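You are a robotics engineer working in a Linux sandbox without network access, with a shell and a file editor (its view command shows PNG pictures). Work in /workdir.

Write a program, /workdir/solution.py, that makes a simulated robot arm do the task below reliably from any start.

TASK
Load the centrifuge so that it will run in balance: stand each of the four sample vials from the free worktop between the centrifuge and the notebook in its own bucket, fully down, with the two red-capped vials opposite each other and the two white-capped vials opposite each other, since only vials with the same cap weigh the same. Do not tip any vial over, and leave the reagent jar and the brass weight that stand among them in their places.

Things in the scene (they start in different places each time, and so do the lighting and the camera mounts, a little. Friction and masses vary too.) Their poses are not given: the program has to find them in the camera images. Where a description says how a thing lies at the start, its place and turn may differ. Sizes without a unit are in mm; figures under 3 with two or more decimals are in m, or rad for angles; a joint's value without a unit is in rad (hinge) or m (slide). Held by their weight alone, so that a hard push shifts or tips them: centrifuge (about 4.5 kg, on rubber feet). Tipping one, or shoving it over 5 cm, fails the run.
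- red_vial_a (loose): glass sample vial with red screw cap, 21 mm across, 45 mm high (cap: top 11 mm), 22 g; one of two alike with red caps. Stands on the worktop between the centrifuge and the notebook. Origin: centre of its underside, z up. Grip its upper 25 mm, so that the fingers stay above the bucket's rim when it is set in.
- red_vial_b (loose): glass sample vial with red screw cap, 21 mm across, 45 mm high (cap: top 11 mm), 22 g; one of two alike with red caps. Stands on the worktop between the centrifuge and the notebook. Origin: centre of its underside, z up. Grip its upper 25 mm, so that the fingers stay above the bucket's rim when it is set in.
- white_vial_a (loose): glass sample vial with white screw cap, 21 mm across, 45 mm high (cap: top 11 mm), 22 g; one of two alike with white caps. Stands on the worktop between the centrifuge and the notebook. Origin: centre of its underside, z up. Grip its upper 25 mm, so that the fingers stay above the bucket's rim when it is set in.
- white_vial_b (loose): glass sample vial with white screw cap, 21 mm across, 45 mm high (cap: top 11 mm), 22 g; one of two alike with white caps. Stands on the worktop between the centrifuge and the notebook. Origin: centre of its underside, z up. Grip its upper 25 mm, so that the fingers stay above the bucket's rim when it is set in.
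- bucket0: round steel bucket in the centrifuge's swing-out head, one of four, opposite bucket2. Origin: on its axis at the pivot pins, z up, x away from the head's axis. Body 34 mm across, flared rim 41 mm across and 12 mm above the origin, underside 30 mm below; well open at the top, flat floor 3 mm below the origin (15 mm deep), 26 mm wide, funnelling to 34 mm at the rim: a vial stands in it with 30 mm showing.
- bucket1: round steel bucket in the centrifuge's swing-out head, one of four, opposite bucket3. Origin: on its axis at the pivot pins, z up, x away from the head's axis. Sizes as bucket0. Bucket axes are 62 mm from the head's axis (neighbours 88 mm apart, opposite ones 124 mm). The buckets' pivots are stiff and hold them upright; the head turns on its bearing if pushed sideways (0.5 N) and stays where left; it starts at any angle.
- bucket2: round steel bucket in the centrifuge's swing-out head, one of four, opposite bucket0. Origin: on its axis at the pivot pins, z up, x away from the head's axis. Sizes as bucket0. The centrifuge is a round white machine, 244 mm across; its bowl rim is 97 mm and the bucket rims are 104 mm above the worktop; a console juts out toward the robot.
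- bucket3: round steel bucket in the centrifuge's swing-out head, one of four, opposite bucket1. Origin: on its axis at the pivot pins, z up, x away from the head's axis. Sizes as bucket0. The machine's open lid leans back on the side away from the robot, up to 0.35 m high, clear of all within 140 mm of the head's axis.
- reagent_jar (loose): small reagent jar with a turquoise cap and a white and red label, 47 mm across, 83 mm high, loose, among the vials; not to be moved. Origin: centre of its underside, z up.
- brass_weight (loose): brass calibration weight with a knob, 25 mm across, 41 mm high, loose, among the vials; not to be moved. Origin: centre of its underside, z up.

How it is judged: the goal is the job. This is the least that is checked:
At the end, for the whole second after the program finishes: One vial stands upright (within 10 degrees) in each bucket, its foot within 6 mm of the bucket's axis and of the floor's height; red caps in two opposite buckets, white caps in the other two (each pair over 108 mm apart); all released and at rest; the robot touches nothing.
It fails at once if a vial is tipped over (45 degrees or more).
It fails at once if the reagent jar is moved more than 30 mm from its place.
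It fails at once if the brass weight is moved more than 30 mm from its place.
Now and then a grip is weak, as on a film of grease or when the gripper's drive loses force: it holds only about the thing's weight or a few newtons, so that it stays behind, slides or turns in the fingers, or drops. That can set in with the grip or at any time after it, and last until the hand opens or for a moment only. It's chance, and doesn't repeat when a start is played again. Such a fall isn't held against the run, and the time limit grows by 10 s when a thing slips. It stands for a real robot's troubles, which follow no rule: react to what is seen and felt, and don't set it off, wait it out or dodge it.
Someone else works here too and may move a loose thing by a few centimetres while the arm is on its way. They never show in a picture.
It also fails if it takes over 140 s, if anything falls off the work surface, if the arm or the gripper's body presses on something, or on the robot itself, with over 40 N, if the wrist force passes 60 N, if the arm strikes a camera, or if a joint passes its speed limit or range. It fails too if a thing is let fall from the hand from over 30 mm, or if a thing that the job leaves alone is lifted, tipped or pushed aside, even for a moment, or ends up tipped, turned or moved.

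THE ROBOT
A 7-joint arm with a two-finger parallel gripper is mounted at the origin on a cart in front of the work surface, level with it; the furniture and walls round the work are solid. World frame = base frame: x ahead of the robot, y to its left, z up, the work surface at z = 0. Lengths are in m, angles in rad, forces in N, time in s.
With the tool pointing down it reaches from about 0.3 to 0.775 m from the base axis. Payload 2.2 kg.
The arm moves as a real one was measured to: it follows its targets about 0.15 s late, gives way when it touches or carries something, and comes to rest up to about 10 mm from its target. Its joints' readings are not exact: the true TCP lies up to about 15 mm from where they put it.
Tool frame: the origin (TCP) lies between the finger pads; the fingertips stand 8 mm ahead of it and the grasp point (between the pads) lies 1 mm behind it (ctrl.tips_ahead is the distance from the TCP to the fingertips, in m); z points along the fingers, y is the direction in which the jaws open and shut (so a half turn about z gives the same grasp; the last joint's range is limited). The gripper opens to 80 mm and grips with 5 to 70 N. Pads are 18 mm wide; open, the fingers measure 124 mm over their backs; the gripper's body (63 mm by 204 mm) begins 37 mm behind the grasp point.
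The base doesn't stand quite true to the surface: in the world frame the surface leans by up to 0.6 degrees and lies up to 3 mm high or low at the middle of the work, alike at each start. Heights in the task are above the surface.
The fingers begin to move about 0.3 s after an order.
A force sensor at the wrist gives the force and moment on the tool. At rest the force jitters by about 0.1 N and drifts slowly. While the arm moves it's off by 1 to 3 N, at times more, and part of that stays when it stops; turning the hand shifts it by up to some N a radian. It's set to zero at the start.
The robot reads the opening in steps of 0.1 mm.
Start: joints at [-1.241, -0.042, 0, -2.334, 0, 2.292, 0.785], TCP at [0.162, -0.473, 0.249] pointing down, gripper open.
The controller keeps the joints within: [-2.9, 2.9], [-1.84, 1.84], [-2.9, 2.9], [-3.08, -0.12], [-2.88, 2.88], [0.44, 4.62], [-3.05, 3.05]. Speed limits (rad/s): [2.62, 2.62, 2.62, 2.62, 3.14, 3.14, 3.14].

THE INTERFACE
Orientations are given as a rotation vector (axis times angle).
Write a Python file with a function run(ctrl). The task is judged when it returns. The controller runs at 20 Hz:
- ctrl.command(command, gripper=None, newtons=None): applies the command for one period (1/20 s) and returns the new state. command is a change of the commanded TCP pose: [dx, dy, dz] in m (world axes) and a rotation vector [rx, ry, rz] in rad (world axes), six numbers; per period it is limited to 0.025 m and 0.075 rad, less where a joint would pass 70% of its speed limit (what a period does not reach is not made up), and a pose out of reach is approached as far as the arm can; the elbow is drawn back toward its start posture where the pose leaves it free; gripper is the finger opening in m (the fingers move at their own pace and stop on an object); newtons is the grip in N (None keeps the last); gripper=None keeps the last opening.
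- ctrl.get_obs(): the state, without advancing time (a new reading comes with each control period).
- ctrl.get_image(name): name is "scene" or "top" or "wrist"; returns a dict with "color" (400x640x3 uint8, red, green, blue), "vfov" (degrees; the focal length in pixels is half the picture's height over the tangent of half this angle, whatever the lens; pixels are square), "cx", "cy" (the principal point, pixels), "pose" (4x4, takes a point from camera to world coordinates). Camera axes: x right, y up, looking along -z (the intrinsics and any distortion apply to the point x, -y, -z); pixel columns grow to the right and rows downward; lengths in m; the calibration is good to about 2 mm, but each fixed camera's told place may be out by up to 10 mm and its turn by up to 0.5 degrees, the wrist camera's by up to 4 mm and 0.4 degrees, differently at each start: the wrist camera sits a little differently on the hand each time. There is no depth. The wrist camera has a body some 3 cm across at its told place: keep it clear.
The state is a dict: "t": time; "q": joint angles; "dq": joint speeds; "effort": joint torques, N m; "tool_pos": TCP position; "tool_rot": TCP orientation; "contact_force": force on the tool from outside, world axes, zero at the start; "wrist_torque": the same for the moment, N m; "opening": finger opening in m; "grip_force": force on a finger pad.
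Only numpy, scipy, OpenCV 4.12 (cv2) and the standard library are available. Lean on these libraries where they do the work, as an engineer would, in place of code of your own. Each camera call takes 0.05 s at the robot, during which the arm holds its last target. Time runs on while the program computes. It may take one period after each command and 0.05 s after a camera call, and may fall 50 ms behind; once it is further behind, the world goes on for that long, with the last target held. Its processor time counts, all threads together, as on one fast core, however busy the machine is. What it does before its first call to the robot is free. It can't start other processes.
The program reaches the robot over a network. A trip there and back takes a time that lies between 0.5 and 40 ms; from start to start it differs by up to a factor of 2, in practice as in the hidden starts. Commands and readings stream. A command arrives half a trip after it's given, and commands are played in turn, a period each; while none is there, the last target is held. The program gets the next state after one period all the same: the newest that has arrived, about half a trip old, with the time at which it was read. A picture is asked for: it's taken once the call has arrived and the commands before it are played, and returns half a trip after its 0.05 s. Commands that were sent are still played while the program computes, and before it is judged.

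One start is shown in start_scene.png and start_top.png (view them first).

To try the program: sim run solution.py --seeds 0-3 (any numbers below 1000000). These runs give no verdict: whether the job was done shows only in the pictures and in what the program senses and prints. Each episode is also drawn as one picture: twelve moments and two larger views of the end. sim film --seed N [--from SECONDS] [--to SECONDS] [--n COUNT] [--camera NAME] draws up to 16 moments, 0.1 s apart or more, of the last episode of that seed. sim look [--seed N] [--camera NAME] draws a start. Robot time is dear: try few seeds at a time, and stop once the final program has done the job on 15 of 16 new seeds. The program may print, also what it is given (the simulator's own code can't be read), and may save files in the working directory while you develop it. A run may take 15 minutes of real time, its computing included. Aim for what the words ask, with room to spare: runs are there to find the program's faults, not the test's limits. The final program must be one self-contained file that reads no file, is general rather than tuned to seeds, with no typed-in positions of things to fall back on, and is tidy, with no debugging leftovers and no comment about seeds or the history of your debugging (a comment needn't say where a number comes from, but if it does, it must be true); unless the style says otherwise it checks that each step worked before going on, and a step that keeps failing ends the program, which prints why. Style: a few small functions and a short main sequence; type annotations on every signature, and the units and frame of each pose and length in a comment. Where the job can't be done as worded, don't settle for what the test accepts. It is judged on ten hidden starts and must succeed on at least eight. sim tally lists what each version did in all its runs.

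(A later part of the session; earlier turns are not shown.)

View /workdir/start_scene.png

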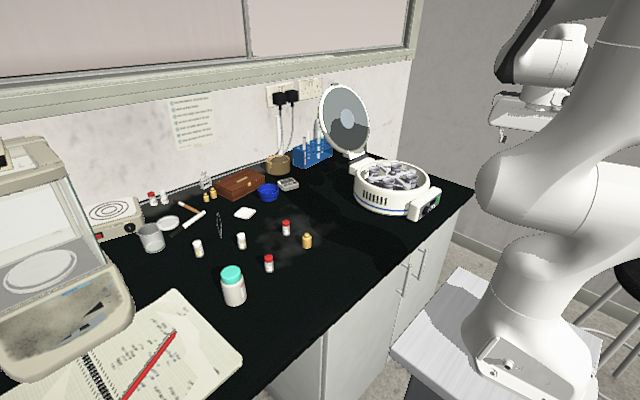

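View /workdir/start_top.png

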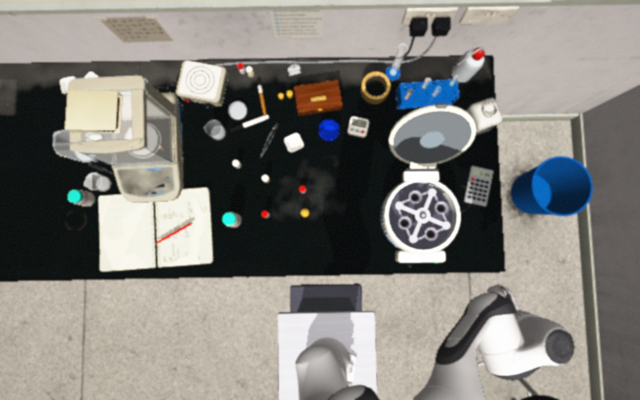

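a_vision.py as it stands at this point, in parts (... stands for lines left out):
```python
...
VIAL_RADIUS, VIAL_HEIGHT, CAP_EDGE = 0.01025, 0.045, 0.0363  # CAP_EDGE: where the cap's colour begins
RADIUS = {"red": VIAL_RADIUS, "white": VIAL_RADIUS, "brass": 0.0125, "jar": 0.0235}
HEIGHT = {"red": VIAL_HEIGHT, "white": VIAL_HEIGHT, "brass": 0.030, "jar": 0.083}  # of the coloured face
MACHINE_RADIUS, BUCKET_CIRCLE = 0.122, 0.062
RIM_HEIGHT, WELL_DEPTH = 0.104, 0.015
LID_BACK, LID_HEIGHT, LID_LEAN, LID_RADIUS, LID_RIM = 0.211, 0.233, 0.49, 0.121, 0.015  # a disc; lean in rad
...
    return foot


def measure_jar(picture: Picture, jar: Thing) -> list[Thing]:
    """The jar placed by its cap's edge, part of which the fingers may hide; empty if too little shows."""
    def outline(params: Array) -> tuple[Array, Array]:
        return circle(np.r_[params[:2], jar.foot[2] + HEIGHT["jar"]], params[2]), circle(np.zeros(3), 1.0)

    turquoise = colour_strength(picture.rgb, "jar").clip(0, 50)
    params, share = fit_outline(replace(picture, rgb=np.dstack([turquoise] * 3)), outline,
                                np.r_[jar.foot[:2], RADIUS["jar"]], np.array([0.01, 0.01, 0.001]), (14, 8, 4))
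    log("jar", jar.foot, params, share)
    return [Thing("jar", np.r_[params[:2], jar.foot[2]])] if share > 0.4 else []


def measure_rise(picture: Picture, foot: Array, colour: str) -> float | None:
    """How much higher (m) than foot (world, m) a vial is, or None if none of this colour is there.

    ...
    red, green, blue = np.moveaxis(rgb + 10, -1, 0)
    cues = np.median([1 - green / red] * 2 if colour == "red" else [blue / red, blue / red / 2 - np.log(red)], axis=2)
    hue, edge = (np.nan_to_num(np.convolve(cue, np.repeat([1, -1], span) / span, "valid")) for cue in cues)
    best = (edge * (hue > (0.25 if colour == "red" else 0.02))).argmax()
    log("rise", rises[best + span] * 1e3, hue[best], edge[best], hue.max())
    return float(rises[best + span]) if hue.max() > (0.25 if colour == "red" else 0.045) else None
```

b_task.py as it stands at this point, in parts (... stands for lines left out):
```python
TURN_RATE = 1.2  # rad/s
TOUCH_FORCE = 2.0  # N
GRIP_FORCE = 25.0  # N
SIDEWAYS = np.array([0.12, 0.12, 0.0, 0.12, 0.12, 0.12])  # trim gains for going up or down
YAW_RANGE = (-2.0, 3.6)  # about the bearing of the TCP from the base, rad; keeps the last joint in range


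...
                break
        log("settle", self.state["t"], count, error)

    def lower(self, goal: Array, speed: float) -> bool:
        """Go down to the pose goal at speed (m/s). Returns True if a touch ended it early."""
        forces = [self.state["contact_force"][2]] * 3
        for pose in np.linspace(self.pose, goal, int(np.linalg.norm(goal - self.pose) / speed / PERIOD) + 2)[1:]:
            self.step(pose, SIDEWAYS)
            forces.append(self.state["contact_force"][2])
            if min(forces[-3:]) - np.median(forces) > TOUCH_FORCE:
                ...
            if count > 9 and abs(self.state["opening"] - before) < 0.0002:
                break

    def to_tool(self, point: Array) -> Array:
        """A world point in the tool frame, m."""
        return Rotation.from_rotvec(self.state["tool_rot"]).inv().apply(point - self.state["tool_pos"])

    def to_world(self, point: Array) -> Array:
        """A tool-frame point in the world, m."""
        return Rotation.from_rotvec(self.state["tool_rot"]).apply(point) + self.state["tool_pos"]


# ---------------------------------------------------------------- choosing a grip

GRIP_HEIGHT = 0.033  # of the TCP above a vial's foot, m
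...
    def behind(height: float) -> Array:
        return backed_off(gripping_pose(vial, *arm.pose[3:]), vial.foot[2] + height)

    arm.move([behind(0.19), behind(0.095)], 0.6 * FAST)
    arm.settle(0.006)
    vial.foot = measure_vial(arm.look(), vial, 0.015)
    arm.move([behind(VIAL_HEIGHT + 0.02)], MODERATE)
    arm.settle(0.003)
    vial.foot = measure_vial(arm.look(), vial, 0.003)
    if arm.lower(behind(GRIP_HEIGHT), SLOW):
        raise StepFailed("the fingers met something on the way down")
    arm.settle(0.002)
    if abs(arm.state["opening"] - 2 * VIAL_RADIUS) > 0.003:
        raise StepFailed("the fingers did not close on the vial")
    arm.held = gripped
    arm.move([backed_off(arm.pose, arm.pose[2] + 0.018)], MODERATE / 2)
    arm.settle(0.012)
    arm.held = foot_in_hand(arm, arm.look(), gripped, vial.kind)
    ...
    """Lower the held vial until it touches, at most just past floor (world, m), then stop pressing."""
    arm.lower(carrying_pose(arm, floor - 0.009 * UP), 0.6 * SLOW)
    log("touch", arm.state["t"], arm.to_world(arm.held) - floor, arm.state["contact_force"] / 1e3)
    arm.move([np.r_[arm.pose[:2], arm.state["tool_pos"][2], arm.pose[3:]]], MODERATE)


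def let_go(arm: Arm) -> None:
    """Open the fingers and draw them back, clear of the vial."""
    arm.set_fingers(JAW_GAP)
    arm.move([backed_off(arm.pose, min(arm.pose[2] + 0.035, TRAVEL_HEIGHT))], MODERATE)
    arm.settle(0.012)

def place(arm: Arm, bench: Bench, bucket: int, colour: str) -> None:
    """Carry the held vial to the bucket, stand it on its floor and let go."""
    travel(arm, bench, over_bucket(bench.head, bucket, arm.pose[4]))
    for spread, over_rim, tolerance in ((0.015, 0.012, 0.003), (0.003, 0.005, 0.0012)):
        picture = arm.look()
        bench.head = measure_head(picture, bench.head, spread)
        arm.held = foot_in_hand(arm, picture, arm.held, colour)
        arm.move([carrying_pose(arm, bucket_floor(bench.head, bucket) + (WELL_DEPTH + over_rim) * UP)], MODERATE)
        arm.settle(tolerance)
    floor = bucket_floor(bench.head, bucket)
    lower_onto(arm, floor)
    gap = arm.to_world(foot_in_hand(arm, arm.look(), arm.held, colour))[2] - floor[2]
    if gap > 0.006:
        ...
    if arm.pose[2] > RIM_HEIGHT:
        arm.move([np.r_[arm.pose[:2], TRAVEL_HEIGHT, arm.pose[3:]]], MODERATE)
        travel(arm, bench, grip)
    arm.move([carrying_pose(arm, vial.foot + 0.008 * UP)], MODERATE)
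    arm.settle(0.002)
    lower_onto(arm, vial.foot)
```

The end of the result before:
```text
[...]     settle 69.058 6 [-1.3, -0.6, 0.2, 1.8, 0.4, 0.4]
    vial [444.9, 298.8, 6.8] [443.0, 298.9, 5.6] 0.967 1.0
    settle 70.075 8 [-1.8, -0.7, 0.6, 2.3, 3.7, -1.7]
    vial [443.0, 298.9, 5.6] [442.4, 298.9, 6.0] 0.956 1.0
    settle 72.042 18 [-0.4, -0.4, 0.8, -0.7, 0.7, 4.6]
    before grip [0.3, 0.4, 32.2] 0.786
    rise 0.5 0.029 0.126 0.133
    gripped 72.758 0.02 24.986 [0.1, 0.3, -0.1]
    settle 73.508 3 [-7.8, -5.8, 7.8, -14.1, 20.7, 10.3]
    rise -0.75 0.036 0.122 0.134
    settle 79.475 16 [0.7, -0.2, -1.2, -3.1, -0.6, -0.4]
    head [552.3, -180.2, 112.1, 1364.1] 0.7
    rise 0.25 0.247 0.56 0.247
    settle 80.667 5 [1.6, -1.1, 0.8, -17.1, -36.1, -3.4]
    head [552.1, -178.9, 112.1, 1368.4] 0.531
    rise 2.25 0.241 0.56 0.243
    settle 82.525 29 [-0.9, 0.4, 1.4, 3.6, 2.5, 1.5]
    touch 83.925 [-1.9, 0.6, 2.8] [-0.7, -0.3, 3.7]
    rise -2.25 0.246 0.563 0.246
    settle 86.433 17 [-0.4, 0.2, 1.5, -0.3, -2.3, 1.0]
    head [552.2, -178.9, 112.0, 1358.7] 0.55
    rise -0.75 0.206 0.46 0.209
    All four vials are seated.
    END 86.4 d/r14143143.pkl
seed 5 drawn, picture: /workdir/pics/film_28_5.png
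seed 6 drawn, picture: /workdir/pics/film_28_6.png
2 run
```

```bash
cd /workdir; python3 - <<'E'
s=open('a_vision.py').read()
a=s.index('def measure_jar'); b=s.index('def measure_rise')
s=s[:a]+'''def measure_jar(picture: Picture, jar: Thing) -> list[Thing]:
    """The jar placed by its cap's edge; empty if the fingers hide too much of it."""
    def outline(foot: Array) -> tuple[Array, Array]:
        return circle(foot + HEIGHT["jar"] * UP, JAR_CAP_RADIUS), circle(np.zeros(3), 1.0)

    turquoise = colour_strength(picture.rgb, "jar").clip(0, 50)
    foot, share = fit_outline(replace(picture, rgb=np.dstack([turquoise] * 3)), outline, jar.foot,
                              np.array([0.01, 0.01, 0.0005]), (14, 8, 4))
    log("jar", jar.foot, foot, share)
    return [Thing("jar", foot)] if share > 0.45 else []


'''+s[b:]
s=s.replace("MACHINE_RADIUS, BUCKET","JAR_CAP_RADIUS = 0.0213\nMACHINE_RADIUS, BUCKET",1)
a=s.index("    best = (edge *")
s=s[:a]+'''    best = (edge * (np.abs(np.arange(len(edge)) - hue.argmax()) * step < 0.007)).argmax()
    log("rise", rises[best + span] * 1e3, hue[best], edge[best], hue.max())
    return float(rises[best + span]) if hue.max() > (0.25 if colour == "red" else 0.045) else None
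'''
open('a_vision.py','w').write(s)

s=open('b_task.py').read()
a=s.index("class Arm"); b=s.index("    def lower(")
s=s[:a]+'''def tool_frame(state: dict) -> Array:
    """4x4, tool to world, m, from a reading of the robot."""
    frame = np.eye(4)
    frame[:3] = np.c_[Rotation.from_rotvec(state["tool_rot"]).as_matrix(), state["tool_pos"]]
    return frame


class Arm:
    """Moves the hand through poses, and takes calibrated pictures with its camera."""

    def __init__(self, ctrl: Any) -> None:
        self.ctrl = ctrl
        self.state = ctrl.get_obs()
        self.frame = tool_frame(self.state)  # as of the latest reading or picture
        position, rotation = self.state["tool_pos"], Rotation.from_rotvec(self.state["tool_rot"])
        self.sent = (position, rotation)  # the controller's target; world, m
        self.pose = np.r_[position, rotation.as_euler("xyz")[2], 0.0]  # the pose aimed at
        self.home = self.pose  # out of the top camera's way
        self.recent = deque([self.pose] * (LAG + 1), maxlen=LAG + 1)
        self.climb = 0.0  # from -1 after going down to +1 after going up
        self.trim = np.zeros(6)  # feedback added to the aim; world, m and rotation vector
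        self.held: Array | None = None  # the foot of the vial in the fingers; tool frame, m
        picture = take_picture(ctrl, "wrist")
        self.tool_in_camera = np.linalg.inv(picture.pose) @ self.frame  # 4x4, m, as told
        self.camera_shift = calibrate_wrist_camera(picture, self.state)  # camera frame, m

    def look(self) -> Picture:
        """Wait for the hand to stop, then take a wrist picture."""
        self.rest()
        picture = take_picture(self.ctrl, "wrist")
        self.frame = picture.pose @ self.tool_in_camera
        pose = picture.pose.copy()
        pose[:3, 3] += pose[:3, :3] @ self.camera_shift
        return replace(picture, pose=pose)

    def friction_lead(self, pose: Array) -> Array:
        """What to add to the aim on the way to pose against joint friction; laid out like trim."""
        travelled = pose[:3] - self.pose[:3]
        if np.linalg.norm(travelled) > 2e-4:
            self.climb += np.clip(travelled[2] / np.linalg.norm(travelled) - self.climb, -0.5, 0.5)
        outward = heading(np.arctan2(pose[1], pose[0]))
        return self.climb * np.r_[CLIMB_LEAD[0] * outward + CLIMB_LEAD[1] * UP, CLIMB_LEAD[2] * np.cross(UP, outward)]

    def step(self, pose: Array, trimming: bool = False, **grip: float) -> None:
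        """Aim at pose for one period. If trimming, feed back all of the following error but its height."""
        extra = self.trim + self.friction_lead(pose)
        position, rotation = pose[:3] + extra[:3], Rotation.from_rotvec(extra[3:]) * orientation(pose)
        self.state = self.ctrl.command(np.r_[position - self.sent[0], (rotation * self.sent[1].inv()).as_rotvec()], **grip)
        self.frame, self.sent, self.pose = tool_frame(self.state), (position, rotation), pose
        self.recent.append(pose)
        due = self.recent[0]
        error = np.r_[due[:2] - self.state["tool_pos"][:2], 0.0,
                      (orientation(due) * Rotation.from_rotvec(self.state["tool_rot"]).inv()).as_rotvec()]
        self.state["dbg"] = np.r_[pose, due, self.trim, self.climb, error]
        if trimming:
            self.trim = np.clip(self.trim + TRIM_GAIN * error, -TRIM_LIMIT, TRIM_LIMIT)
        if self.held is not None and self.state["opening"] < VIAL_RADIUS:
            self.held = None
            raise VialLost("the vial has slipped out of the fingers")

    def move(self, waypoints: list[Array], speed: float) -> None:
        """Pass through the poses at speed (m/s), with rounded corners. Slow moves are trimmed."""
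        poses = np.array([self.pose, *waypoints])
        legs = np.diff(poses, axis=0)
        durations = np.maximum(np.linalg.norm(legs[:, :3], axis=1) / speed, np.linalg.norm(legs[:, 3:], axis=1) / TURN_RATE)
        times = np.r_[0, np.cumsum(durations + 1e-6)]
        blend = 4 if speed > MODERATE else 2  # periods to either side
        ticks = np.arange(-blend, times[-1] / PERIOD + blend + 1) * PERIOD
        path = np.stack([np.interp(ticks, times, column) for column in poses.T], axis=1)
        for pose in uniform_filter1d(path, 2 * blend + 1, axis=0, mode="nearest")[1:]:
            if speed >= FAST:
                self.trim *= 0.9  # it holds only near where it was learnt
            self.step(pose, trimming=speed < MODERATE)

    def rest(self) -> None:
        """Hold the aim until the hand has all but stopped."""
        for count in range(20):
            before = self.state["tool_pos"]
            self.step(self.pose)
            if count >= LAG and np.linalg.norm(self.state["tool_pos"] - before) < 0.0004:
                break

'''+s[b:]
s=s.replace("self.step(pose, SIDEWAYS)","self.step(pose, trimming=True)")
s=s.replace("SIDEWAYS = np.array([0.12, 0.12, 0.0, 0.12, 0.12, 0.12])  # trim gains for going up or down\n",
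"""TRIM_GAIN, TRIM_LIMIT = 0.13, np.repeat([0.012, 0.04], 3)  # per period; m and rad
CLIMB_LEAD = (-0.0045, 0.002, 0.012)  # going up: outward from the base (m), up (m), pitch (rad); reversed going down
""")
a=s.index("    def to_tool"); b=s.index("# ---------------------------------------------------------------- choosing")
s=s[:a]+'''    def to_tool(self, point: Array) -> Array:
        """A world point in the tool frame, m."""
        return (point - self.frame[:3, 3]) @ self.frame[:3, :3]

    def to_world(self, point: Array) -> Array:
        """A tool-frame point in the world, m."""
        return self.frame[:3, :3] @ point + self.frame[:3, 3]


'''+s[b:]
import re
s=s.replace('''    arm.move([behind(0.19), behind(0.095)], 0.6 * FAST)
    arm.settle(0.006)
    vial.foot = measure_vial(arm.look(), vial, 0.015)
    arm.move([behind(VIAL_HEIGHT + 0.02)], MODERATE)
''','''    arm.move([behind(0.19), behind(0.10)], 1.5 * MODERATE)
    vial.foot = measure_vial(arm.look(), vial, 0.012)
    arm.move([behind(0.085), behind(0.068)], 1.5 * SLOW)
''').replace('''    if arm.lower(behind(GRIP_HEIGHT), SLOW):''','''    arm.move([behind(0.060)], SLOW)
    if arm.lower(behind(GRIP_HEIGHT), SLOW):''')
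a=s.index("    for spread, over_rim"); b=s.index("    floor = bucket_floor(bench.head, bucket)\n    lower_onto")
s=s[:a]+'''    for spread, over_rim, speed in ((0.015, 0.030, MODERATE), (0.003, 0.004, SLOW)):
        picture = arm.look()
        bench.head = measure_head(picture, bench.head, spread)
        arm.held = foot_in_hand(arm, picture, arm.held, colour)
        goal = carrying_pose(arm, bucket_floor(bench.head, bucket) + (WELL_DEPTH + over_rim) * UP)
        arm.move([goal + [0, 0, 0.012, 0, 0], goal], speed)
'''+s[b:]
s=re.sub(r"    arm\.settle\(.*\)\n","",s)
s=s.replace("vial.foot + 0.008 * UP)], MODERATE)","vial.foot + 0.015 * UP)], MODERATE)").replace("arm.pose[2] + 0.018)], MODERATE / 2)","arm.pose[2] + 0.018)], 1.5 * SLOW)")
s=s.replace('''    arm.move([np.r_[arm.pose[:2], arm.state["tool_pos"][2], arm.pose[3:]]], MODERATE)
''','''    arm.step(np.r_[arm.pose[:2], arm.state["tool_pos"][2], arm.pose[3:]])
''')
s=s.replace("min(arm.pose[2] + 0.035, TRAVEL_HEIGHT))], MODERATE)","min(arm.pose[2] + 0.035, TRAVEL_HEIGHT))], 2 * SLOW)")
open('b_task.py','w').write(s)
E
cat > trk.py <<'E'
import sys,pickle,numpy as np
log,pics=pickle.load(open(sys.argv[1],'rb')); a,b=map(float,sys.argv[2:4]); np.set_printoptions(suppress=True,linewidth=200)
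for o in log[::int(sys.argv[4]) if len(sys.argv)>4 else 2]:
    if a<o['t']<b:
        d=o['dbg']; print('%.2f'%o['t'],(d[:3]*1e3).round(0),'err',(np.r_[d[17:19],d[7]-o['tool_pos'][2],d[20:]]*1e3).round(1),'trim',(d[10:12]*1e3).round(1),d[16].round(1),o['contact_force'].round(1),round(o['opening']*1e3,1),round(o['grip_force'],1))
E
cat a_vision.py b_task.py c_rec.py > dev.py; sim run dev.py --seeds 13 > o.txt; cat o.txt;  python3 trk.py $(grep END o.txt | cut -d' ' -f7) 6 24
```

```text
seed 13: ran (76.06 s, 1.62 s of it while the program computed)
  peaks (forces smoothed over 0.04 s; joint_speed as a share of its limit): {'wrist_N': 5.44, 'joint_speed': 0.45}; upsets: ['red_vial_a was moved 32 mm at 4.8 s']
  printed:
    lid [-157.1] 0.839
    head [568.7, -180.9, 111.4, 379.3] 0.674
    peaks [[[499.7, 123.1, 7.4], 0.994, 'red'], [[589.7, 115.1, 7.4], 0.984, 'white']]
    jar [591.7, 63.1, 7.4] [595.4, 64.0, 7.1] 0.292
    seen [['red', [499.7, 123.1, 7.4]], ['white', [589.7, 115.1, 7.4]]] [[517.7, 145.1, 7.4], [587.7, 111.1, 7.4]]
    approach 6.742 [517.7, 145.1, 220.0, 3173.3, 0.0] [499.7, 123.1, 40.4, 3141.5, 0.0] 0.0 [0.0]
    vial [499.7, 123.1, 7.4] [497.5, 125.4, 6.4] 0.919 1.0
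    vial [497.5, 125.4, 6.4] [497.8, 126.2, 5.2] 0.875 1.0
    before grip [1.0, -0.1, 33.0] 0.802
    rise -0.5 0.46 0.46 0.46
    gripped 11.858 0.02 24.998 [0.7, 0.2, 0.1]
    rise -1.0 0.46 0.46 0.46
    head [566.9, -180.3, 112.2, 381.7] 0.741
    rise -0.25 0.417 0.417 0.417
    head [567.2, -179.5, 112.0, 381.8] 0.605
    rise 1.25 0.444 0.444 0.444
    forces [-0.6, -0.6, -0.6, -0.3, -0.6, 0.0, -0.4, -0.0, -0.3, 0.3, 0.0, -0.2, -0.2, 0.2, -0.2, -0.1, -0.4, -0.3, -0.4, -0.3, -0.4, -0.4, -0.7, -0.6, 3.6, 3.3, 2.9]
    touch 18.7 [0.7, 0.3, -0.5] [0.5, 0.7, 2.9]
    rise -1.0 0.459 0.459 0.459
    head [567.3, -179.4, 111.9, 379.2] 0.575
    rise 0.5 0.346 0.346 0.346
    peaks [[[531.7, 301.1, 7.4], 0.999, 'white'], [[585.7, 295.1, 7.4], 0.986, None]]
    seen [['white', [531.7, 301.1, 7.4]], ['brass', [587.7, 297.1, 7.4]]] [[527.7, 295.1, 7.4], [583.7, 291.1, 7.4]]
    approach 25.467 [527.7, 295.1, 220.0, -590.1, 0.0] [531.7, 301.1, 40.4, -584.7, 0.0] 8.559 [8.6]
    vial [531.7, 301.1, 7.4] [530.2, 303.1, 7.5] 0.97 1.0
    vial [530.2, 303.1, 7.5] [529.4, 304.1, 6.7] 0.979 1.0
    before grip [-0.5, 0.8, 32.8] 0.785
    rise 1.25 0.067 0.104 0.108
    gripped 30.583 0.02 25.0 [0.2, -0.2, 0.0]
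    rise -0.25 0.087 0.136 0.104
    head [568.5, -179.9, 111.5, 377.0] 0.756
    rise 0.25 0.201 0.336 0.201
    head [568.8, -178.4, 111.9, 378.6] 0.5
    rise 0.25 0.193 0.324 0.197
    forces [-0.6, -0.6, -0.6, -0.1, -0.5, -0.8, -0.6, -0.4, -0.2, -0.3, -0.4, -0.6, -0.6, -0.8, -0.6, -0.7, -0.2, 0.2, -0.5, -0.4, 0.0, -0.3, 7.5, 3.8, 3.4]
    touch 37.45 [1.0, 0.7, 1.5] [-0.6, 0.2, 3.4]
    rise -1.0 0.204 0.345 0.204
    head [568.7, -178.4, 112.0, 370.2] 0.531
    rise 1.5 0.154 0.266 0.155
    peaks [[[637.7, 237.1, 7.4], 0.999, 'red'], [[591.7, 293.1, 7.4], 0.991, None]]
    jar [609.7, 63.1, 7.4] [607.4, 56.2, 6.9] 0.646
    seen [['red', [637.7, 237.1, 7.4]], ['brass', [593.7, 293.1, 7.4]], ['jar', [607.4, 56.2, 6.9]]] [[587.7, 297.1, 7.4], [635.7, 233.1, 7.4], [603.7, 51.1, 7.4]]
    approach 42.008 [635.7, 233.1, 220.0, 151.5, 0.0] [637.7, 237.1, 40.4, -144.0, 0.0] 0.0 [7.6]
    peaks [[[637.7, 237.1, 7.4], 0.999, 'red'], [[591.7, 293.1, 7.4], 0.963, None]]
    jar [613.7, 67.1, 7.4] [612.1, 65.0, 6.9] 0.333
    seen [['red', [637.7, 237.1, 7.4]], ['brass', [591.7, 291.1, 7.4]]] [[637.7, 237.1, 7.4], [593.7, 293.1, 7.4]]
    approach 43.758 [637.7, 237.1, 220.0, -144.0, 0.0] [637.7, 237.1, 40.4, -144.0, 0.0] 0.0 [0.0]
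    vial [637.7, 237.1, 7.4] [636.7, 240.1, 7.5] 0.972 1.0
    vial [636.7, 240.1, 7.5] [636.2, 240.9, 7.3] 0.973 1.0
    before grip [-0.8, 0.5, 32.7] 0.785
    rise 1.0 0.49 0.49 0.49
    gripped 48.6 0.02 24.993 [0.3, -0.5, 0.1]
    rise 0.0 0.487 0.487 0.487
    head [568.4, -179.5, 111.4, 365.6] 0.719
    rise -0.75 0.475 0.475 0.475
    head [568.1, -178.2, 111.0, 367.3] 0.613
    rise 0.0 0.472 0.472 0.472
    forces [-0.2, -0.2, -0.2, -0.3, -1.1, -0.7, -0.3, -0.4, -0.1, 0.1, 0.4, -0.7, -0.4, -0.9, -0.6, -0.9, -0.5, -0.7, -0.1, -0.1, -0.9, -0.5, 0.0, 2.6, 3.8, 3.9]
    touch 55.825 [1.2, 0.2, 1.3] [-0.1, -0.2, 3.9]
    rise 1.25 0.472 0.472 0.472
    head [568.0, -178.1, 110.9, 374.5] 0.544
    rise 1.75 0.359 0.359 0.359
    peaks [[[591.7, 117.1, 7.4], 0.936, 'white']]
    jar [603.7, 67.1, 7.4] [605.8, 63.1, 10.1] 0.646
    seen [['white', [591.7, 117.1, 7.4]], ['jar', [605.8, 63.1, 10.1]]] [[607.4, 56.2, 6.9], [589.7, 115.1, 7.4]]
    approach 60.283 [569.0, 177.3, 220.0, 1892.8, 350.0] [591.7, 117.1, 40.4, 1895.4, 350.0] 23.689 [23.7]
    vial [591.7, 117.1, 7.4] [587.4, 123.9, 10.1] 0.615 1.0
    vial [587.4, 123.9, 10.1] [587.8, 120.1, 7.7] 0.551 0.514
    before grip [11.2, -0.2, 31.1] 0.606
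    rise -11.25 0.259 0.196 0.259
    gripped 65.317 0.02 24.994 [0.5, -0.0, 0.1]
    rise -1.0 0.239 0.159 0.256
    head [567.5, -176.8, 111.7, 376.1] 0.509
    rise 0.0 0.294 0.285 0.294
    head [567.4, -176.2, 111.4, 376.7] 0.441
    rise 0.25 0.282 0.27 0.282
    touch 72.458 [-0.5, 0.2, -6.4] [0.4, 0.0, -0.2]
    rise 6.5 -0.019 0.173 0.292
    head [567.6, -175.7, 111.5, 377.7] 0.412
    rise -1.0 -0.033 0.203 0.24
    All four vials are seated.
    END 74.6 d/r13943225.pkl
seed 13 drawn, picture: /workdir/pics/film_29_13.png
1 run
6.09 [519. 135. 220.] err [ -1.4   0.7   3.6  10.1 -22.6  70. ] trim [0. 0.] 0.0 [1.7 0.9 0.4] 42.0 0.0
6.19 [518. 141. 220.] err [ -0.7   0.5   3.5  10.3 -22.   66. ] trim [0. 0.] 0.0 [1.4 0.8 0.3] 42.0 0.0
6.29 [518. 144. 220.] err [  0.    0.1   3.5  10.4 -21.6  56.7] trim [0. 0.] 0.0 [ 0.9  1.  -0.4] 42.0 0.0
6.39 [518. 145. 220.] err [  0.5  -0.    3.5  10.5 -21.4  45.1] trim [0. 0.] 0.0 [0.9 1.1 0.8] 42.0 0.0
6.49 [518. 145. 220.] err [  0.6   0.3   3.6  11.1 -21.2  32.7] trim [0. 0.] 0.0 [1.1 0.5 0. ] 42.0 0.0
6.59 [518. 145. 220.] err [  0.4   1.1   3.9  12.2 -21.1  19.4] trim [0. 0.] 0.0 [1.2 0.5 0.1] 42.0 0.0
6.69 [518. 145. 220.] err [  0.    2.1   4.1  13.5 -20.7  14. ] trim [0. 0.] 0.0 [ 0.4  0.1 -0.2] 42.0 0.0
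6.97 [517. 145. 219.] err [  0.    1.6   4.7  14.7 -20.4   9.6] trim [0. 0.] -0.5 [ 0.4  0.3 -0.2] 42.0 0.0
7.08 [515. 141. 216.] err [ -0.4   1.6   4.6  14.4 -18.4   9.6] trim [0. 0.] -0.6 [0.4 0.2 0.1] 42.0 0.0
7.17 [511. 137. 210.] err [ -2.6   1.1   3.2  14.1 -15.3   9.9] trim [0. 0.] -0.7 [0.6 0.8 1.2] 42.0 0.0
7.28 [507. 132. 200.] err [ -4.3   0.6   3.   14.2 -16.8  10.2] trim [0. 0.] -0.9 [0.6 1.  0.6] 42.0 0.0
7.38 [503. 127. 186.] err [ -4.4   1.2   3.   14.6 -17.6  10.6] trim [0. 0.] -0.9 [ 1.  -0.9  1.3] 42.0 0.0
7.47 [500. 124. 170.] err [ -2.9   2.    1.6  14.3 -17.2  11.5] trim [0. 0.] -1.0 [0.5 0.  1.9] 42.0 0.0
7.58 [500. 123. 153.] err [ -1.    2.   -0.3  11.2 -16.2  12.9] trim [0. 0.] -1.0 [-0.5 -0.7  0.3] 42.0 0.0
7.67 [500. 123. 136.] err [  1.1   1.8  -1.3   4.7 -15.4  15.3] trim [0. 0.] -1.0 [0.1 0.5 0.4] 42.0 0.0
7.78 [500. 123. 123.] err [  2.5   1.2  -2.   -3.7 -16.   16.4] trim [0. 0.] -1.0 [2.  0.3 1.4] 42.0 0.0
7.88 [500. 123. 114.] err [  2.5   0.4  -0.6  -9.3 -17.   14.5] trim [0. 0.] -1.0 [0.7 1.7 0.1] 42.0 0.0
7.97 [500. 123. 108.] err [  2.3   0.3   1.6 -11.9 -17.   12. ] trim [0. 0.] -1.0 [ 0.7 -0.1 -0.5] 42.0 0.0
8.07 [500. 123. 107.] err [  2.2   0.3   2.7 -12.9 -15.6  10.5] trim [0. 0.] -1.0 [ 0.4 -0.1 -0.7] 42.0 0.0
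8.18 [500. 123. 107.] err [  1.8   0.2   2.7 -12.9 -13.4  10. ] trim [0. 0.] -1.0 [ 0.7  0.4 -0.8] 42.0 0.0
8.28 [500. 123. 107.] err [  1.   -0.1   2.3 -11.6 -11.    9. ] trim [0. 0.] -1.0 [0.3 0.7 0.1] 42.0 0.0
8.38 [500. 123. 107.] err [  0.2  -0.3   1.9 -10.2  -9.2   8.3] trim [0. 0.] -1.0 [0.7 0.8 0.1] 42.0 0.0
8.54 [500. 123. 106.] err [ 0.  -0.   2.  -7.7 -8.7  7.7] trim [ 0. -0.] -1.0 [ 0.9  0.4 -0. ] 42.0 0.0
8.64 [499. 124. 102.] err [-0.   0.1  1.6 -6.5 -8.6  7.3] trim [ 0. -0.] -1.0 [1.1 0.5 0.1] 42.0 0.0
8.74 [498. 125.  97.] err [-0.3  0.3 -0.5 -5.  -8.2  6.2] trim [-0.  0.] -1.0 [ 0.9 -0.1  0.8] 42.0 0.0
8.84 [498. 125.  92.] err [-0.6  0.1 -2.4 -4.3 -7.8  4. ] trim [-0.1  0.1] -1.0 [0.6 0.2 0.6] 42.0 0.0
8.94 [498. 125.  87.] err [-0.2 -0.3 -2.1 -4.5 -7.7  1.6] trim [-0.2  0.1] -1.0 [-0.1  0.6 -0.6] 42.0 0.0
9.04 [498. 125.  81.] err [ 0.1 -0.6 -1.  -4.9 -7.1  0.1] trim [-0.3 -0. ] -1.0 [ 1.1  0.5 -0.2] 42.0 0.0
9.14 [498. 125.  77.] err [ 0.2 -0.5 -0.3 -4.6 -5.4 -1.4] trim [-0.2 -0.2] -1.0 [ 0.6 -0.4  0.2] 42.0 0.0
9.24 [498. 125.  75.] err [ 0.3 -0.1 -0.2 -3.7 -3.4 -2.8] trim [-0.2 -0.3] -1.0 [ 0.8  0.6 -0.5] 42.0 0.0
9.34 [498. 125.  74.] err [ 0.2  0.2  0.2 -2.8 -1.3 -3.7] trim [-0.1 -0.3] -1.0 [ 0.2  0.1 -0.6] 42.0 0.0
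9.44 [498. 125.  74.] err [ 0.1  0.3  0.8 -1.9  0.6 -4.3] trim [-0.1 -0.3] -1.0 [ 0.7  0.6 -0.2] 42.0 0.0
9.60 [498. 125.  74.] err [-0.3  0.1  0.9 -0.1  3.  -5.7] trim [-0.1 -0.3] -1.0 [0.8 0.3 0.2] 42.0 0.0
9.70 [498. 126.  72.] err [-0.3  0.1  0.9  0.8  3.4 -6.1] trim [-0.2 -0.3] -1.0 [0.9 0.2 0.1] 42.0 0.0
9.80 [498. 126.  69.] err [-0.3  0.4 -0.   1.9  3.5 -6.3] trim [-0.2 -0.2] -1.0 [0.7 0.3 0.7] 42.0 0.0
9.90 [498. 126.  67.] err [ 0.1  0.7 -1.4  3.   2.9 -6.7] trim [-0.3 -0.1] -1.0 [0.9 0.4 0.3] 42.0 0.0
10.00 [498. 126.  65.] err [ 0.7  0.9 -2.   3.6  2.  -7.4] trim [-0.2  0.1] -1.0 [0.4 0.5 0.4] 42.0 0.0
10.10 [498. 126.  64.] err [ 1.3  0.9 -0.9  3.9  1.5 -8. ] trim [-0.   0.3] -1.0 [0.5 0.6 0.3] 42.0 0.0
10.20 [498. 126.  60.] err [ 1.5  0.9  0.4  4.1  1.9 -8.3] trim [0.4 0.5] -1.0 [0.8 0.7 0.1] 42.0 0.0
10.30 [498. 126.  57.] err [ 1.6  1.  -1.3  4.3  2.5 -8.2] trim [0.8 0.8] -1.0 [0.4 0.3 0.5] 42.0 0.0
10.40 [498. 126.  53.] err [ 1.5  1.  -2.   4.4  2.5 -7.5] trim [1.2 1.1] -1.0 [0.7 0.3 0.5] 42.0 0.0
10.50 [498. 126.  50.] err [ 1.3  0.9 -1.9  4.3  2.1 -6.6] trim [1.5 1.3] -1.0 [0.6 0.3 1.1] 42.0 0.0
10.60 [498. 126.  47.] err [ 0.9  0.7 -1.6  4.2  1.7 -5.8] trim [1.9 1.5] -1.0 [ 0.8 -0.2  0.1] 42.0 0.0
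10.70 [498. 126.  43.] err [ 0.4  0.6 -1.4  3.9  1.3 -5.1] trim [2.1 1.7] -1.0 [0.9 0.7 0.6] 42.0 0.0
10.80 [498. 126.  40.] err [-0.   0.4 -1.4  3.7  1.  -4.4] trim [2.1 1.9] -1.0 [ 0.7  0.7 -0.3] 42.0 0.0
10.90 [498. 126.  38.] err [-0.2  0.3 -1.4  2.9  0.5 -3.1] trim [2.1 2. ] -1.0 [ 0.9  0.5 -0. ] 42.0 0.0
11.00 [498. 126.  38.] err [-0.3  0.1 -1.7  1.9  0.  -1.3] trim [2.1 2. ] -1.0 [ 0.5  0.4 -0.4] 42.0 0.0
11.10 [498. 126.  38.] err [-0.7 -0.1 -0.1  1.2  0.1  0.4] trim [2.1 2. ] -1.0 [ 0.7  0.5 -0.1] 42.0 0.0
11.26 [498. 126.  38.] err [-1.5 -0.4 -0.3  0.9  1.2  2.4] trim [2.1 2. ] -1.0 [1.  0.6 0.3] 42.0 0.0
11.36 [498. 126.  38.] err [-1.6 -0.5 -0.3  0.8  1.5  3. ] trim [2.1 2. ] -1.0 [0.7 0.2 0. ] 42.0 0.0
11.46 [498. 126.  38.] err [-1.6 -0.5 -0.3  0.9  1.5  3.9] trim [2.1 2. ] -1.0 [0.7 0.4 0.1] 42.0 0.0
11.56 [498. 126.  38.] err [-1.6 -0.5 -0.3  1.   1.4  4.9] trim [2.1 2. ] -1.0 [0.7 0.5 0.1] 40.4 0.0
11.66 [498. 126.  38.] err [-1.6 -0.5 -0.3  1.1  1.4  5.8] trim [2.1 2. ] -1.0 [ 0.7  0.4 -0.1] 31.9 0.0
11.76 [498. 126.  38.] err [-1.5 -0.5 -0.3  1.2  1.3  6.7] trim [2.1 2. ] -1.0 [ 0.6  0.6 -0.1] 22.1 0.0
11.86 [498. 126.  38.] err [-1.5 -0.6 -0.2  1.3  1.3  7.6] trim [2.1 2. ] -1.0 [0.7 0.2 0.1] 20.3 25.0
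11.96 [498. 126.  40.] err [-1.6 -0.6 -0.2  1.3  1.3  8.4] trim [1.9 1.9] 0.0 [0.6 0.1 0.4] 20.3 25.0
12.06 [498. 126.  43.] err [-1.5 -0.6  0.3  1.2  1.3  9.5] trim [1.5 1.7] 1.0 [0.8 0.  0.6] 20.3 25.0
12.16 [498. 126.  49.] err [-1.6 -0.6  2.8  0.6  1.3 10.9] trim [1.1 1.6] 1.0 [ 0.7  0.4 -0.6] 20.3 25.0
12.26 [498. 126.  53.] err [-2.2 -0.7  5.7 -0.4  4.1 12. ] trim [0.7 1.4] 1.0 [ 0.5  0.1 -1. ] 20.3 25.0
12.36 [498. 126.  56.] err [-2.9 -0.8  6.6 -0.7  7.2 12.8] trim [0.  1.2] 1.0 [ 0.8  0.8 -0.6] 20.3 25.0
12.46 [498. 126.  56.] err [-2.7 -0.6  5.2  0.   7.7 13. ] trim [-0.7  1. ] 1.0 [0.8 0.7 0.1] 20.3 25.0
12.56 [498. 126.  56.] err [-1.4 -0.4  3.4  0.8  6.  11.5] trim [-0.7  1. ] 1.0 [ 1.2  0.5 -0.1] 20.3 25.0
12.66 [498. 126.  56.] err [ 0.  -0.2  2.7  1.   4.4 10.1] trim [-0.7  1. ] 1.0 [0.8 0.1 0.2] 20.3 25.0
12.76 [498. 126.  56.] err [ 0.9 -0.1  3.1  1.   2.8  9.5] trim [-0.7  1. ] 1.0 [ 0.6  0.6 -0.5] 20.3 25.0
12.93 [498. 126.  58.] err [ 1.1 -0.1  3.2  0.6  2.3  9.2] trim [-0.7  0.9] 1.0 [ 0.7  0.2 -0.2] 20.3 25.0
13.03 [498. 126.  66.] err [ 1.  -0.1  3.1  0.5  2.4  9.1] trim [-0.5  0.7] 1.0 [ 0.5  0.1 -0.4] 20.3 25.0
13.12 [498. 126.  81.] err [ 0.4 -0.1  5.9  0.2  3.6  9. ] trim [-0.4  0.6] 1.0 [ 0.9 -0.1 -0.7] 20.3 25.0
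13.22 [498. 126. 103.] err [-1.3  0.   8.9  0.6  5.5  9. ] trim [-0.4  0.5] 1.0 [-0.1  0.6 -1.4] 20.3 25.0
13.32 [498. 126. 131.] err [-3.9  0.1 10.   1.9  8.2  9.1] trim [-0.3  0.4] 1.0 [ 0.6  0.7 -1. ] 20.3 25.0
13.43 [498. 126. 161.] err [-6.3  0.3  9.4  4.  11.   9.6] trim [-0.2  0.3] 1.0 [ 0.6 -0.3 -2.2] 20.3 25.0
13.53 [499. 121. 186.] err [-7.4  0.6  7.4  6.3 13.4 10.1] trim [-0.2  0.3] 1.0 [ 0.8 -0.4 -1.4] 20.3 25.0
13.62 [502. 109. 204.] err [-6.2  0.5  3.   8.3 15.3 10.3] trim [-0.2  0.2] 0.8 [ 1.1  0.4 -2.1] 20.3 25.0
13.72 [506.  91. 215.] err [-3.1 -0.7 -1.5 10.6 16.9 12. ] trim [-0.1  0.2] 0.4 [1.9 2.  2.9] 20.3 25.0
13.82 [513.  67. 220.] err [-0.7 -0.8 -2.6 12.4 18.8 15.2] trim [-0.1  0.1] 0.1 [0.6 0.8 0.8] 20.3 25.0
13.93 [520.  38. 220.] err [-0.2  0.7 -1.1 14.  20.4 19.8] trim [-0.1  0.1] 0.0 [-0.6  1.8  2.2] 20.3 25.0
14.03 [527.   9. 220.] err [ 1.   2.5 -0.9 15.3 21.7 25.2] trim [-0.1  0.1] 0.0 [ 1.  -0.2  0.5] 20.3 25.0
14.12 [534. -21. 220.] err [ 2.8  5.  -1.2 16.2 22.6 29. ] trim [-0.1  0.1] 0.0 [-0.1 -0.6  1.3] 20.3 25.0
14.22 [542. -50. 220.] err [ 4.   5.7 -1.4 17.  23.6 30.4] trim [-0.   0.1] 0.0 [ 0.7 -0.2 -0.8] 20.3 25.0
14.32 [549. -79. 220.] err [ 4.8  4.8 -1.6 18.1 24.2 30.2] trim [-0.  0.] 0.0 [ 0.3  0.4 -1.7] 20.3 25.0
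14.43 [ 557. -107.  220.] err [ 5.4  3.8 -1.8 19.7 24.4 29.9] trim [-0.  0.] 0.0 [ 1.4 -0.  -0.5] 20.3 25.0
14.53 [ 569. -129.  220.] err [ 5.9  3.  -2.1 21.4 24.6 29.9] trim [-0.  0.] 0.0 [ 1.4  1.6 -1.5] 20.3 25.0
14.62 [ 586. -145.  220.] err [ 7.3  3.3 -2.7 22.6 25.7 29.3] trim [-0.  0.] 0.0 [ 1.2 -0.9 -1. ] 20.3 25.0
14.72 [ 601. -155.  220.] err [ 9.6  3.3 -3.8 23.  28.  26.6] trim [-0.  0.] 0.0 [-0.1  0.3  0. ] 20.3 25.0
14.82 [ 614. -158.  220.] err [10.   2.5 -4.1 24.  28.3 22.7] trim [-0.  0.] 0.0 [-0.4 -0.6  0.2] 20.3 25.0
14.93 [ 624. -158.  220.] err [ 8.8  1.5 -2.9 25.1 25.9 18.3] trim [-0.  0.] 0.0 [ 1.5 -1.7  1. ] 20.3 25.0
15.03 [ 626. -158.  220.] err [ 7.1  0.6 -0.9 25.3 22.1 12.6] trim [-0.  0.] 0.0 [ 2.  -0.2 -0.5] 20.3 25.0
15.12 [ 626. -158.  220.] err [ 4.3 -0.8  1.  24.9 17.2  6.7] trim [-0.  0.] 0.0 [ 1.9  0.5 -0.7] 20.3 25.0
15.22 [ 626. -158.  220.] err [ 1.7 -0.6  2.1 23.5 12.8  5.8] trim [-0.  0.] 0.0 [ 1.   0.6 -0.4] 20.3 25.0
15.32 [ 626. -158.  220.] err [ 1.5  0.5  1.8 21.5 10.7  7.6] trim [-0.  0.] 0.0 [0.6 0.1 0. ] 20.3 25.0
15.43 [ 626. -158.  220.] err [ 1.5  1.   1.3 19.6 10.3  8.8] trim [-0.  0.] 0.0 [ 0.8  0.4 -0.1] 20.3 25.0
15.68 [ 626. -158.  216.] err [ 1.4  0.3  1.4 16.2 10.4  8.3] trim [-0.  0.] -1.0 [ 0.7  0.4 -0.2] 20.3 25.0
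15.78 [ 626. -158.  208.] err [ 1.4  0.1  1.  15.2  9.4  8.1] trim [-0.  0.] -1.0 [1.2 0.3 0.4] 20.3 25.0
15.88 [ 626. -157.  196.] err [ 2.  -0.1 -0.4 12.8  2.6  7.9] trim [-0.  0.] -1.0 [0.8 0.1 0.8] 20.3 25.0
15.98 [ 625. -157.  185.] err [ 2.7 -0.2 -1.4  9.8 -8.6  7.5] trim [-0.  0.] -1.0 [0.7 0.9 0. ] 20.3 25.0
16.08 [ 625. -157.  179.] err [  1.9   0.   -0.5   9.  -14.1   6.9] trim [-0.  0.] -1.0 [ 0.7  0.3 -0.1] 20.3 25.0
16.18 [ 625. -157.  177.] err [  1.    0.4   2.4   8.9 -16.3   6.5] trim [-0.  0.] -1.0 [ 0.8  0.3 -1.2] 20.3 25.0
16.28 [ 625. -157.  177.] err [  0.3   0.5   4.5   8.6 -15.7   6.4] trim [-0.  0.] -1.0 [-0.  -0.1 -1.9] 20.3 25.0
16.38 [ 625. -157.  177.] err [ -0.3   0.6   4.6   8.  -13.4   6.6] trim [-0.  0.] -1.0 [ 0.9  0.3 -0.1] 20.3 25.0
16.55 [ 625. -157.  177.] err [ -0.8   0.6   4.3   6.4 -11.4   6.9] trim [-0.  0.] -1.0 [ 0.6  0.4 -0.3] 20.3 25.0
16.65 [ 625. -157.  175.] err [ -0.8   0.5   4.4   5.6 -11.2   7. ] trim [-0.2  0.2] -1.0 [ 0.8  0.4 -0.1] 20.3 25.0
16.75 [ 626. -157.  172.] err [ -1.    0.4   3.3   4.5 -10.3   6.9] trim [-0.4  0.3] -1.0 [ 0.9  0.2 -0.3] 20.3 25.0
16.85 [ 626. -156.  168.] err [-1.1  0.2  1.2  3.2 -8.7  6.9] trim [-0.7  0.4] -1.0 [0.9 0.6 0.2] 20.3 25.0
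16.95 [ 626. -156.  165.] err [-0.4  0.1 -0.2  1.9 -7.   6.9] trim [-0.9  0.4] -1.0 [ 1.5 -0.2  0.3] 20.3 25.0
17.05 [ 626. -156.  161.] err [ 0.4 -0.1 -0.1  0.8 -5.4  7. ] trim [-1.   0.4] -1.0 [ 1.   0.8 -0.7] 20.3 25.0
17.15 [ 626. -156.  158.] err [ 0.8 -0.3  0.5  0.2 -3.6  6.7] trim [-0.8  0.4] -1.0 [ 0.2  0.4 -0.7] 20.3 25.0
17.25 [ 626. -156.  154.] err [ 0.7 -0.3  0.8 -0.3 -1.8  5.6] trim [-0.6  0.3] -1.0 [0.1 0.8 0.2] 20.3 25.0
17.35 [ 626. -156.  151.] err [ 0.5 -0.3  0.7 -0.8 -0.3  4.3] trim [-0.5  0.2] -1.0 [ 1.6  0.3 -0.2] 20.3 25.0
17.45 [ 626. -156.  150.] err [ 0.3 -0.3  0.5 -1.3  0.7  3. ] trim [-0.4  0.2] -1.0 [ 0.1  0.1 -0.7] 20.3 25.0
17.55 [ 626. -156.  148.] err [ 0.1 -0.2  0.8 -1.9  1.4  2.1] trim [-0.3  0.1] -1.0 [ 0.6  0.2 -0.3] 20.3 25.0
17.65 [ 626. -156.  146.] err [-0.1 -0.2  1.3 -2.4  2.   1.5] trim [-0.3  0. ] -1.0 [0.5 0.4 0. ] 20.3 25.0
17.75 [ 626. -156.  144.] err [-0.2 -0.3  0.2 -3.1  2.2  1.3] trim [-0.3 -0. ] -1.0 [ 0.8 -0.2 -0. ] 20.3 25.0
17.85 [ 626. -156.  142.] err [-0.2 -0.4 -0.2 -3.6  2.   1.1] trim [-0.4 -0.1] -1.0 [-0.3  0.   0.3] 20.3 25.0
17.95 [ 626. -156.  140.] err [-0.2 -0.4 -0.  -4.   1.5  1.2] trim [-0.4 -0.2] -1.0 [-0.   0.3 -0.2] 20.3 25.0
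18.05 [ 626. -156.  138.] err [-0.2 -0.4  0.3 -4.3  1.2  1.2] trim [-0.5 -0.3] -1.0 [ 0.7 -0.2  0.2] 20.3 25.0
18.15 [ 626. -156.  136.] err [-0.2 -0.4  0.4 -4.5  1.1  1.3] trim [-0.5 -0.4] -1.0 [ 0.9  0.3 -0.1] 20.3 25.0
18.25 [ 626. -156.  134.] err [-0.2 -0.4  0.4 -4.6  1.   1.3] trim [-0.6 -0.5] -1.0 [ 0.6  0.2 -0.3] 20.3 25.0
18.35 [ 626. -156.  132.] err [-0.2 -0.4  0.3 -4.6  1.1  1.4] trim [-0.6 -0.7] -1.0 [ 0.7  1.2 -0.3] 20.3 25.0
18.45 [ 626. -156.  130.] err [-0.2 -0.4  0.3 -4.6  1.   1.4] trim [-0.7 -0.8] -1.0 [ 0.9  0.8 -0.4] 20.3 25.0
18.55 [ 626. -156.  128.] err [-0.2 -0.4  0.3 -4.1  0.9  0.9] trim [-0.8 -0.9] -1.0 [ 0.9  0.3 -0.6] 20.3 25.0
18.65 [ 626. -156.  126.] err [-0.6 -0.2 -1.3 -2.6  3.  -0.3] trim [-0.8 -1. ] -1.0 [0.3 0.5 3.3] 20.3 25.0
18.75 [ 626. -156.  130.] err [-0.6 -0.2 -3.3 -1.8  3.  -1.5] trim [-1. -1.] -0.5 [0.2 0.8 4.2] 20.3 25.0
18.85 [ 626. -156.  130.] err [-0.6 -0.2 -5.4 -1.   2.9 -2.5] trim [-1. -1.] -0.5 [0.2 0.7 4.6] 20.3 25.0
18.95 [ 626. -156.  130.] err [-0.6 -0.2  0.1 -0.5  2.8 -3.3] trim [-1. -1.] -0.5 [0.4 0.6 4.5] 20.3 25.0
19.12 [ 626. -156.  130.] err [-0.6 -0.2  0.1 -0.3  2.7 -4.1] trim [-1. -1.] -0.5 [0.3 0.8 4.5] 20.3 25.0
19.22 [ 626. -156.  130.] err [-0.6 -0.2  0.1 -0.3  2.7 -4.3] trim [-1. -1.] -0.5 [0.5 0.6 4.5] 20.3 25.0
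19.32 [ 626. -156.  130.] err [-0.6 -0.2  0.1 -0.3  2.7 -4.6] trim [-1. -1.] -0.5 [0.4 0.6 4.7] 20.3 25.0
19.42 [ 626. -156.  130.] err [-0.3 -0.2  0.4 -0.5  1.9 -4.8] trim [-1. -1.] -0.5 [ 0.6  0.8 -0.2] 25.8 0.0
19.52 [ 626. -156.  130.] err [ 0.   0.1  0.7 -0.5  1.3 -4.9] trim [-1. -1.] -0.5 [0.6 0.3 0.1] 35.2 0.0
19.62 [ 626. -156.  130.] err [ 0.   0.1  0.7 -0.6  1.3 -5.1] trim [-1. -1.] -0.5 [0.7 0.5 0. ] 41.1 0.0
19.72 [ 626. -156.  130.] err [ 0.   0.1  0.7 -0.7  1.4 -5.4] trim [-1. -1.] -0.5 [ 0.7  0.4 -0.2] 41.9 0.0
19.82 [ 626. -156.  131.] err [ 0.   0.   0.7 -0.7  1.4 -5.7] trim [-1. -1.] 0.0 [ 0.9  0.5 -0. ] 42.0 0.0
19.92 [ 626. -156.  134.] err [ 0.   0.   0.7 -0.7  1.3 -6. ] trim [-1. -1.] 1.0 [0.6 0.4 0. ] 42.0 0.0
20.02 [ 626. -156.  141.] err [-0.1  0.   2.6 -0.5  1.6 -6.4] trim [-1. -1.] 1.0 [ 0.5  0.8 -0.3] 42.0 0.0
20.12 [ 626. -156.  148.] err [-0.9  0.2  4.7  0.7  5.6 -6.8] trim [-1. -1.] 1.0 [-0.6 -0.  -0.9] 42.0 0.0
20.22 [ 626. -156.  155.] err [-1.6  0.3  5.1  1.5  9.8 -7.1] trim [-1.3 -0.9] 1.0 [0.2 0.2 0.2] 42.0 0.0
20.32 [ 626. -156.  161.] err [-1.5  0.1  3.6  1.  10.7 -7.2] trim [-1.8 -0.8] 1.0 [ 0.1 -0.  -1. ] 42.0 0.0
20.42 [ 626. -156.  164.] err [-0.8 -0.1  2.4 -0.   9.2 -7.2] trim [-2.1 -0.8] 1.0 [ 0.8 -1.6 -0.2] 42.0 0.0
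20.52 [ 626. -156.  165.] err [ 0.2 -0.3  1.3 -1.2  6.5 -7.1] trim [-2.2 -0.9] 1.0 [1.5 0.2 0.3] 42.0 0.0
20.62 [ 626. -156.  165.] err [ 1.2 -0.4  0.9 -2.1  3.3 -7.1] trim [-2.2 -0.9] 1.0 [0.8 0.5 0.3] 42.0 0.0
20.72 [ 626. -156.  165.] err [ 1.8 -0.5  1.1 -2.6  0.4 -7.3] trim [-2.2 -0.9] 1.0 [ 0.8  0.  -0.3] 42.0 0.0
20.97 [ 626. -156.  170.] err [ 2.1 -0.5  1.2 -2.6 -0.8 -7.7] trim [-1.8 -0.7] 1.0 [ 0.9  0.2 -0.3] 42.0 0.0
21.07 [ 625. -156.  181.] err [ 2.  -0.6  2.5 -2.6 -0.3 -7.8] trim [-1.5 -0.6] 1.0 [ 1.   0.5 -0.9] 42.0 0.0
21.17 [ 619. -156.  193.] err [ 1.4 -0.6  6.  -2.8  1.5 -8. ] trim [-1.2 -0.5] 0.8 [ 0.7  1.3 -1.3] 42.0 0.0
21.27 [ 607. -156.  206.] err [-1.1 -0.3  6.8 -3.2  3.6 -7.3] trim [-1.  -0.4] 0.7 [ 2.7  1.  -2. ] 42.0 0.0
21.37 [ 594. -153.  216.] err [-6.8  0.6  4.4 -4.7  3.4 -4.1] trim [-0.8 -0.3] 0.5 [ 1.1 -0.5  0.8] 42.0 0.0
21.47 [ 580. -148.  220.] err [-10.3   2.1   3.6  -7.    0.7  -7.4] trim [-0.6 -0.3] 0.1 [ 1.9  0.5 -0.3] 42.0 0.0
21.57 [ 569. -141.  220.] err [-10.8   3.2   2.5  -9.4  -1.8 -17.3] trim [-0.5 -0.2] 0.0 [ 0.5 -0.7  1.1] 42.0 0.0
21.67 [ 565. -131.  220.] err [ -9.    3.5   1.8 -14.8 -12.9 -29.4] trim [-0.4 -0.2] 0.0 [ 0.8 -1.2 -1.2] 42.0 0.0
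21.77 [ 563. -119.  220.] err [ -5.    3.    2.8 -19.8 -25.2 -43.3] trim [-0.3 -0.1] 0.0 [-1.  -2.2  0.3] 42.0 0.0
21.87 [ 562. -108.  220.] err [ -2.3   1.7   3.1 -20.8 -27.8 -59.8] trim [-0.3 -0.1] 0.0 [ 1.3 -0.4 -0.2] 42.0 0.0
21.97 [561. -96. 220.] err [ -2.4  -0.5   3.3 -20.2 -26.9 -69. ] trim [-0.2 -0.1] 0.0 [0.6 0.2 1.2] 42.0 0.0
22.07 [560. -85. 220.] err [ -3.   -1.7   3.6 -19.6 -26.5 -72.9] trim [-0.2 -0.1] 0.0 [ 2.9  0.5 -0.3] 42.0 0.0
22.17 [559. -73. 220.] err [ -3.3  -1.5   4.  -19.2 -26.5 -74.1] trim [-0.1 -0.1] 0.0 [ 2.  -0.8 -1.7] 42.0 0.0
22.27 [557. -62. 220.] err [ -3.3  -1.1   4.1 -18.8 -26.5 -74.5] trim [-0.1 -0. ] 0.0 [ 2.1  0.4 -0.7] 42.0 0.0
22.37 [556. -50. 220.] err [ -3.3  -1.    3.9 -18.3 -26.3 -74.6] trim [-0.1 -0. ] 0.0 [1.2 0.5 0.3] 42.0 0.0
22.47 [555. -39. 220.] err [ -3.3  -1.1   3.8 -17.8 -26.  -74.7] trim [-0.1 -0. ] 0.0 [ 1.2  0.4 -0.8] 42.0 0.0
22.57 [554. -27. 220.] err [ -3.2  -1.2   3.7 -17.3 -25.7 -74.7] trim [-0.1 -0. ] 0.0 [0.9 0.7 1. ] 42.0 0.0
22.67 [553. -16. 220.] err [ -3.1  -1.2   3.6 -16.8 -25.4 -74.6] trim [-0. -0.] 0.0 [ 0.9 -0.4 -1.5] 42.0 0.0
22.77 [551.  -5. 220.] err [ -3.   -1.1   3.6 -16.4 -25.1 -74.4] trim [-0. -0.] 0.0 [ 1.3  0.5 -0.2] 42.0 0.0
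22.87 [550.   7. 220.] err [ -2.9  -1.    3.6 -15.9 -24.8 -74.2] trim [-0. -0.] 0.0 [ 0.7 -0.3  0.9] 42.0 0.0
22.97 [549.  18. 220.] err [ -2.8  -0.9   3.6 -15.4 -24.6 -73.9] trim [-0. -0.] 0.0 [ 1.3  0.9 -0.7] 42.0 0.0
23.07 [548.  30. 220.] err [ -2.7  -0.9   3.5 -15.1 -24.3 -73.7] trim [-0. -0.] 0.0 [ 1.7  1.9 -1.8] 42.0 0.0
23.17 [547.  41. 220.] err [ -2.6  -0.9   3.5 -14.9 -24.1 -73.5] trim [-0. -0.] 0.0 [2.7 0.3 0.4] 42.0 0.0
23.27 [545.  53. 220.] err [ -2.5  -1.1   3.5 -14.7 -24.  -73.4] trim [-0. -0.] 0.0 [-0.7 -0.8  0.4] 42.0 0.0
23.37 [544.  64. 220.] err [ -2.4  -1.1   3.4 -14.6 -23.9 -73.2] trim [-0. -0.] 0.0 [ 0.4  0.2 -2.4] 42.0 0.0
23.47 [543.  76. 220.] err [ -2.2  -1.1   3.4 -14.4 -23.8 -72.9] trim [-0. -0.] 0.0 [ 1.2 -1.5 -2.2] 42.0 0.0
23.57 [542.  87. 220.] err [ -2.1  -1.2   3.4 -14.3 -23.9 -72.7] trim [-0. -0.] 0.0 [-0.3  0.4  0.1] 42.0 0.0
23.67 [541.  99. 220.] err [ -1.8  -1.2   3.4 -14.1 -23.8 -72.5] trim [-0. -0.] 0.0 [ 1.4 -1.5 -1.5] 42.0 0.0
23.77 [539. 110. 220.] err [ -1.2  -1.2   3.3 -14.  -23.6 -72.3] trim [-0. -0.] 0.0 [ 1.6 -0.6 -0.2] 42.0 0.0
23.87 [538. 122. 220.] err [ -0.5  -1.1   3.3 -13.8 -23.3 -72.1] trim [-0. -0.] 0.0 [ 0.2 -1.6 -1.9] 42.0 0.0
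23.97 [537. 133. 220.] err [  0.5  -0.9   3.2 -13.6 -22.7 -72. ] trim [-0. -0.] 0.0 [ 0.8 -0.5  0.2] 42.0 0.0
```

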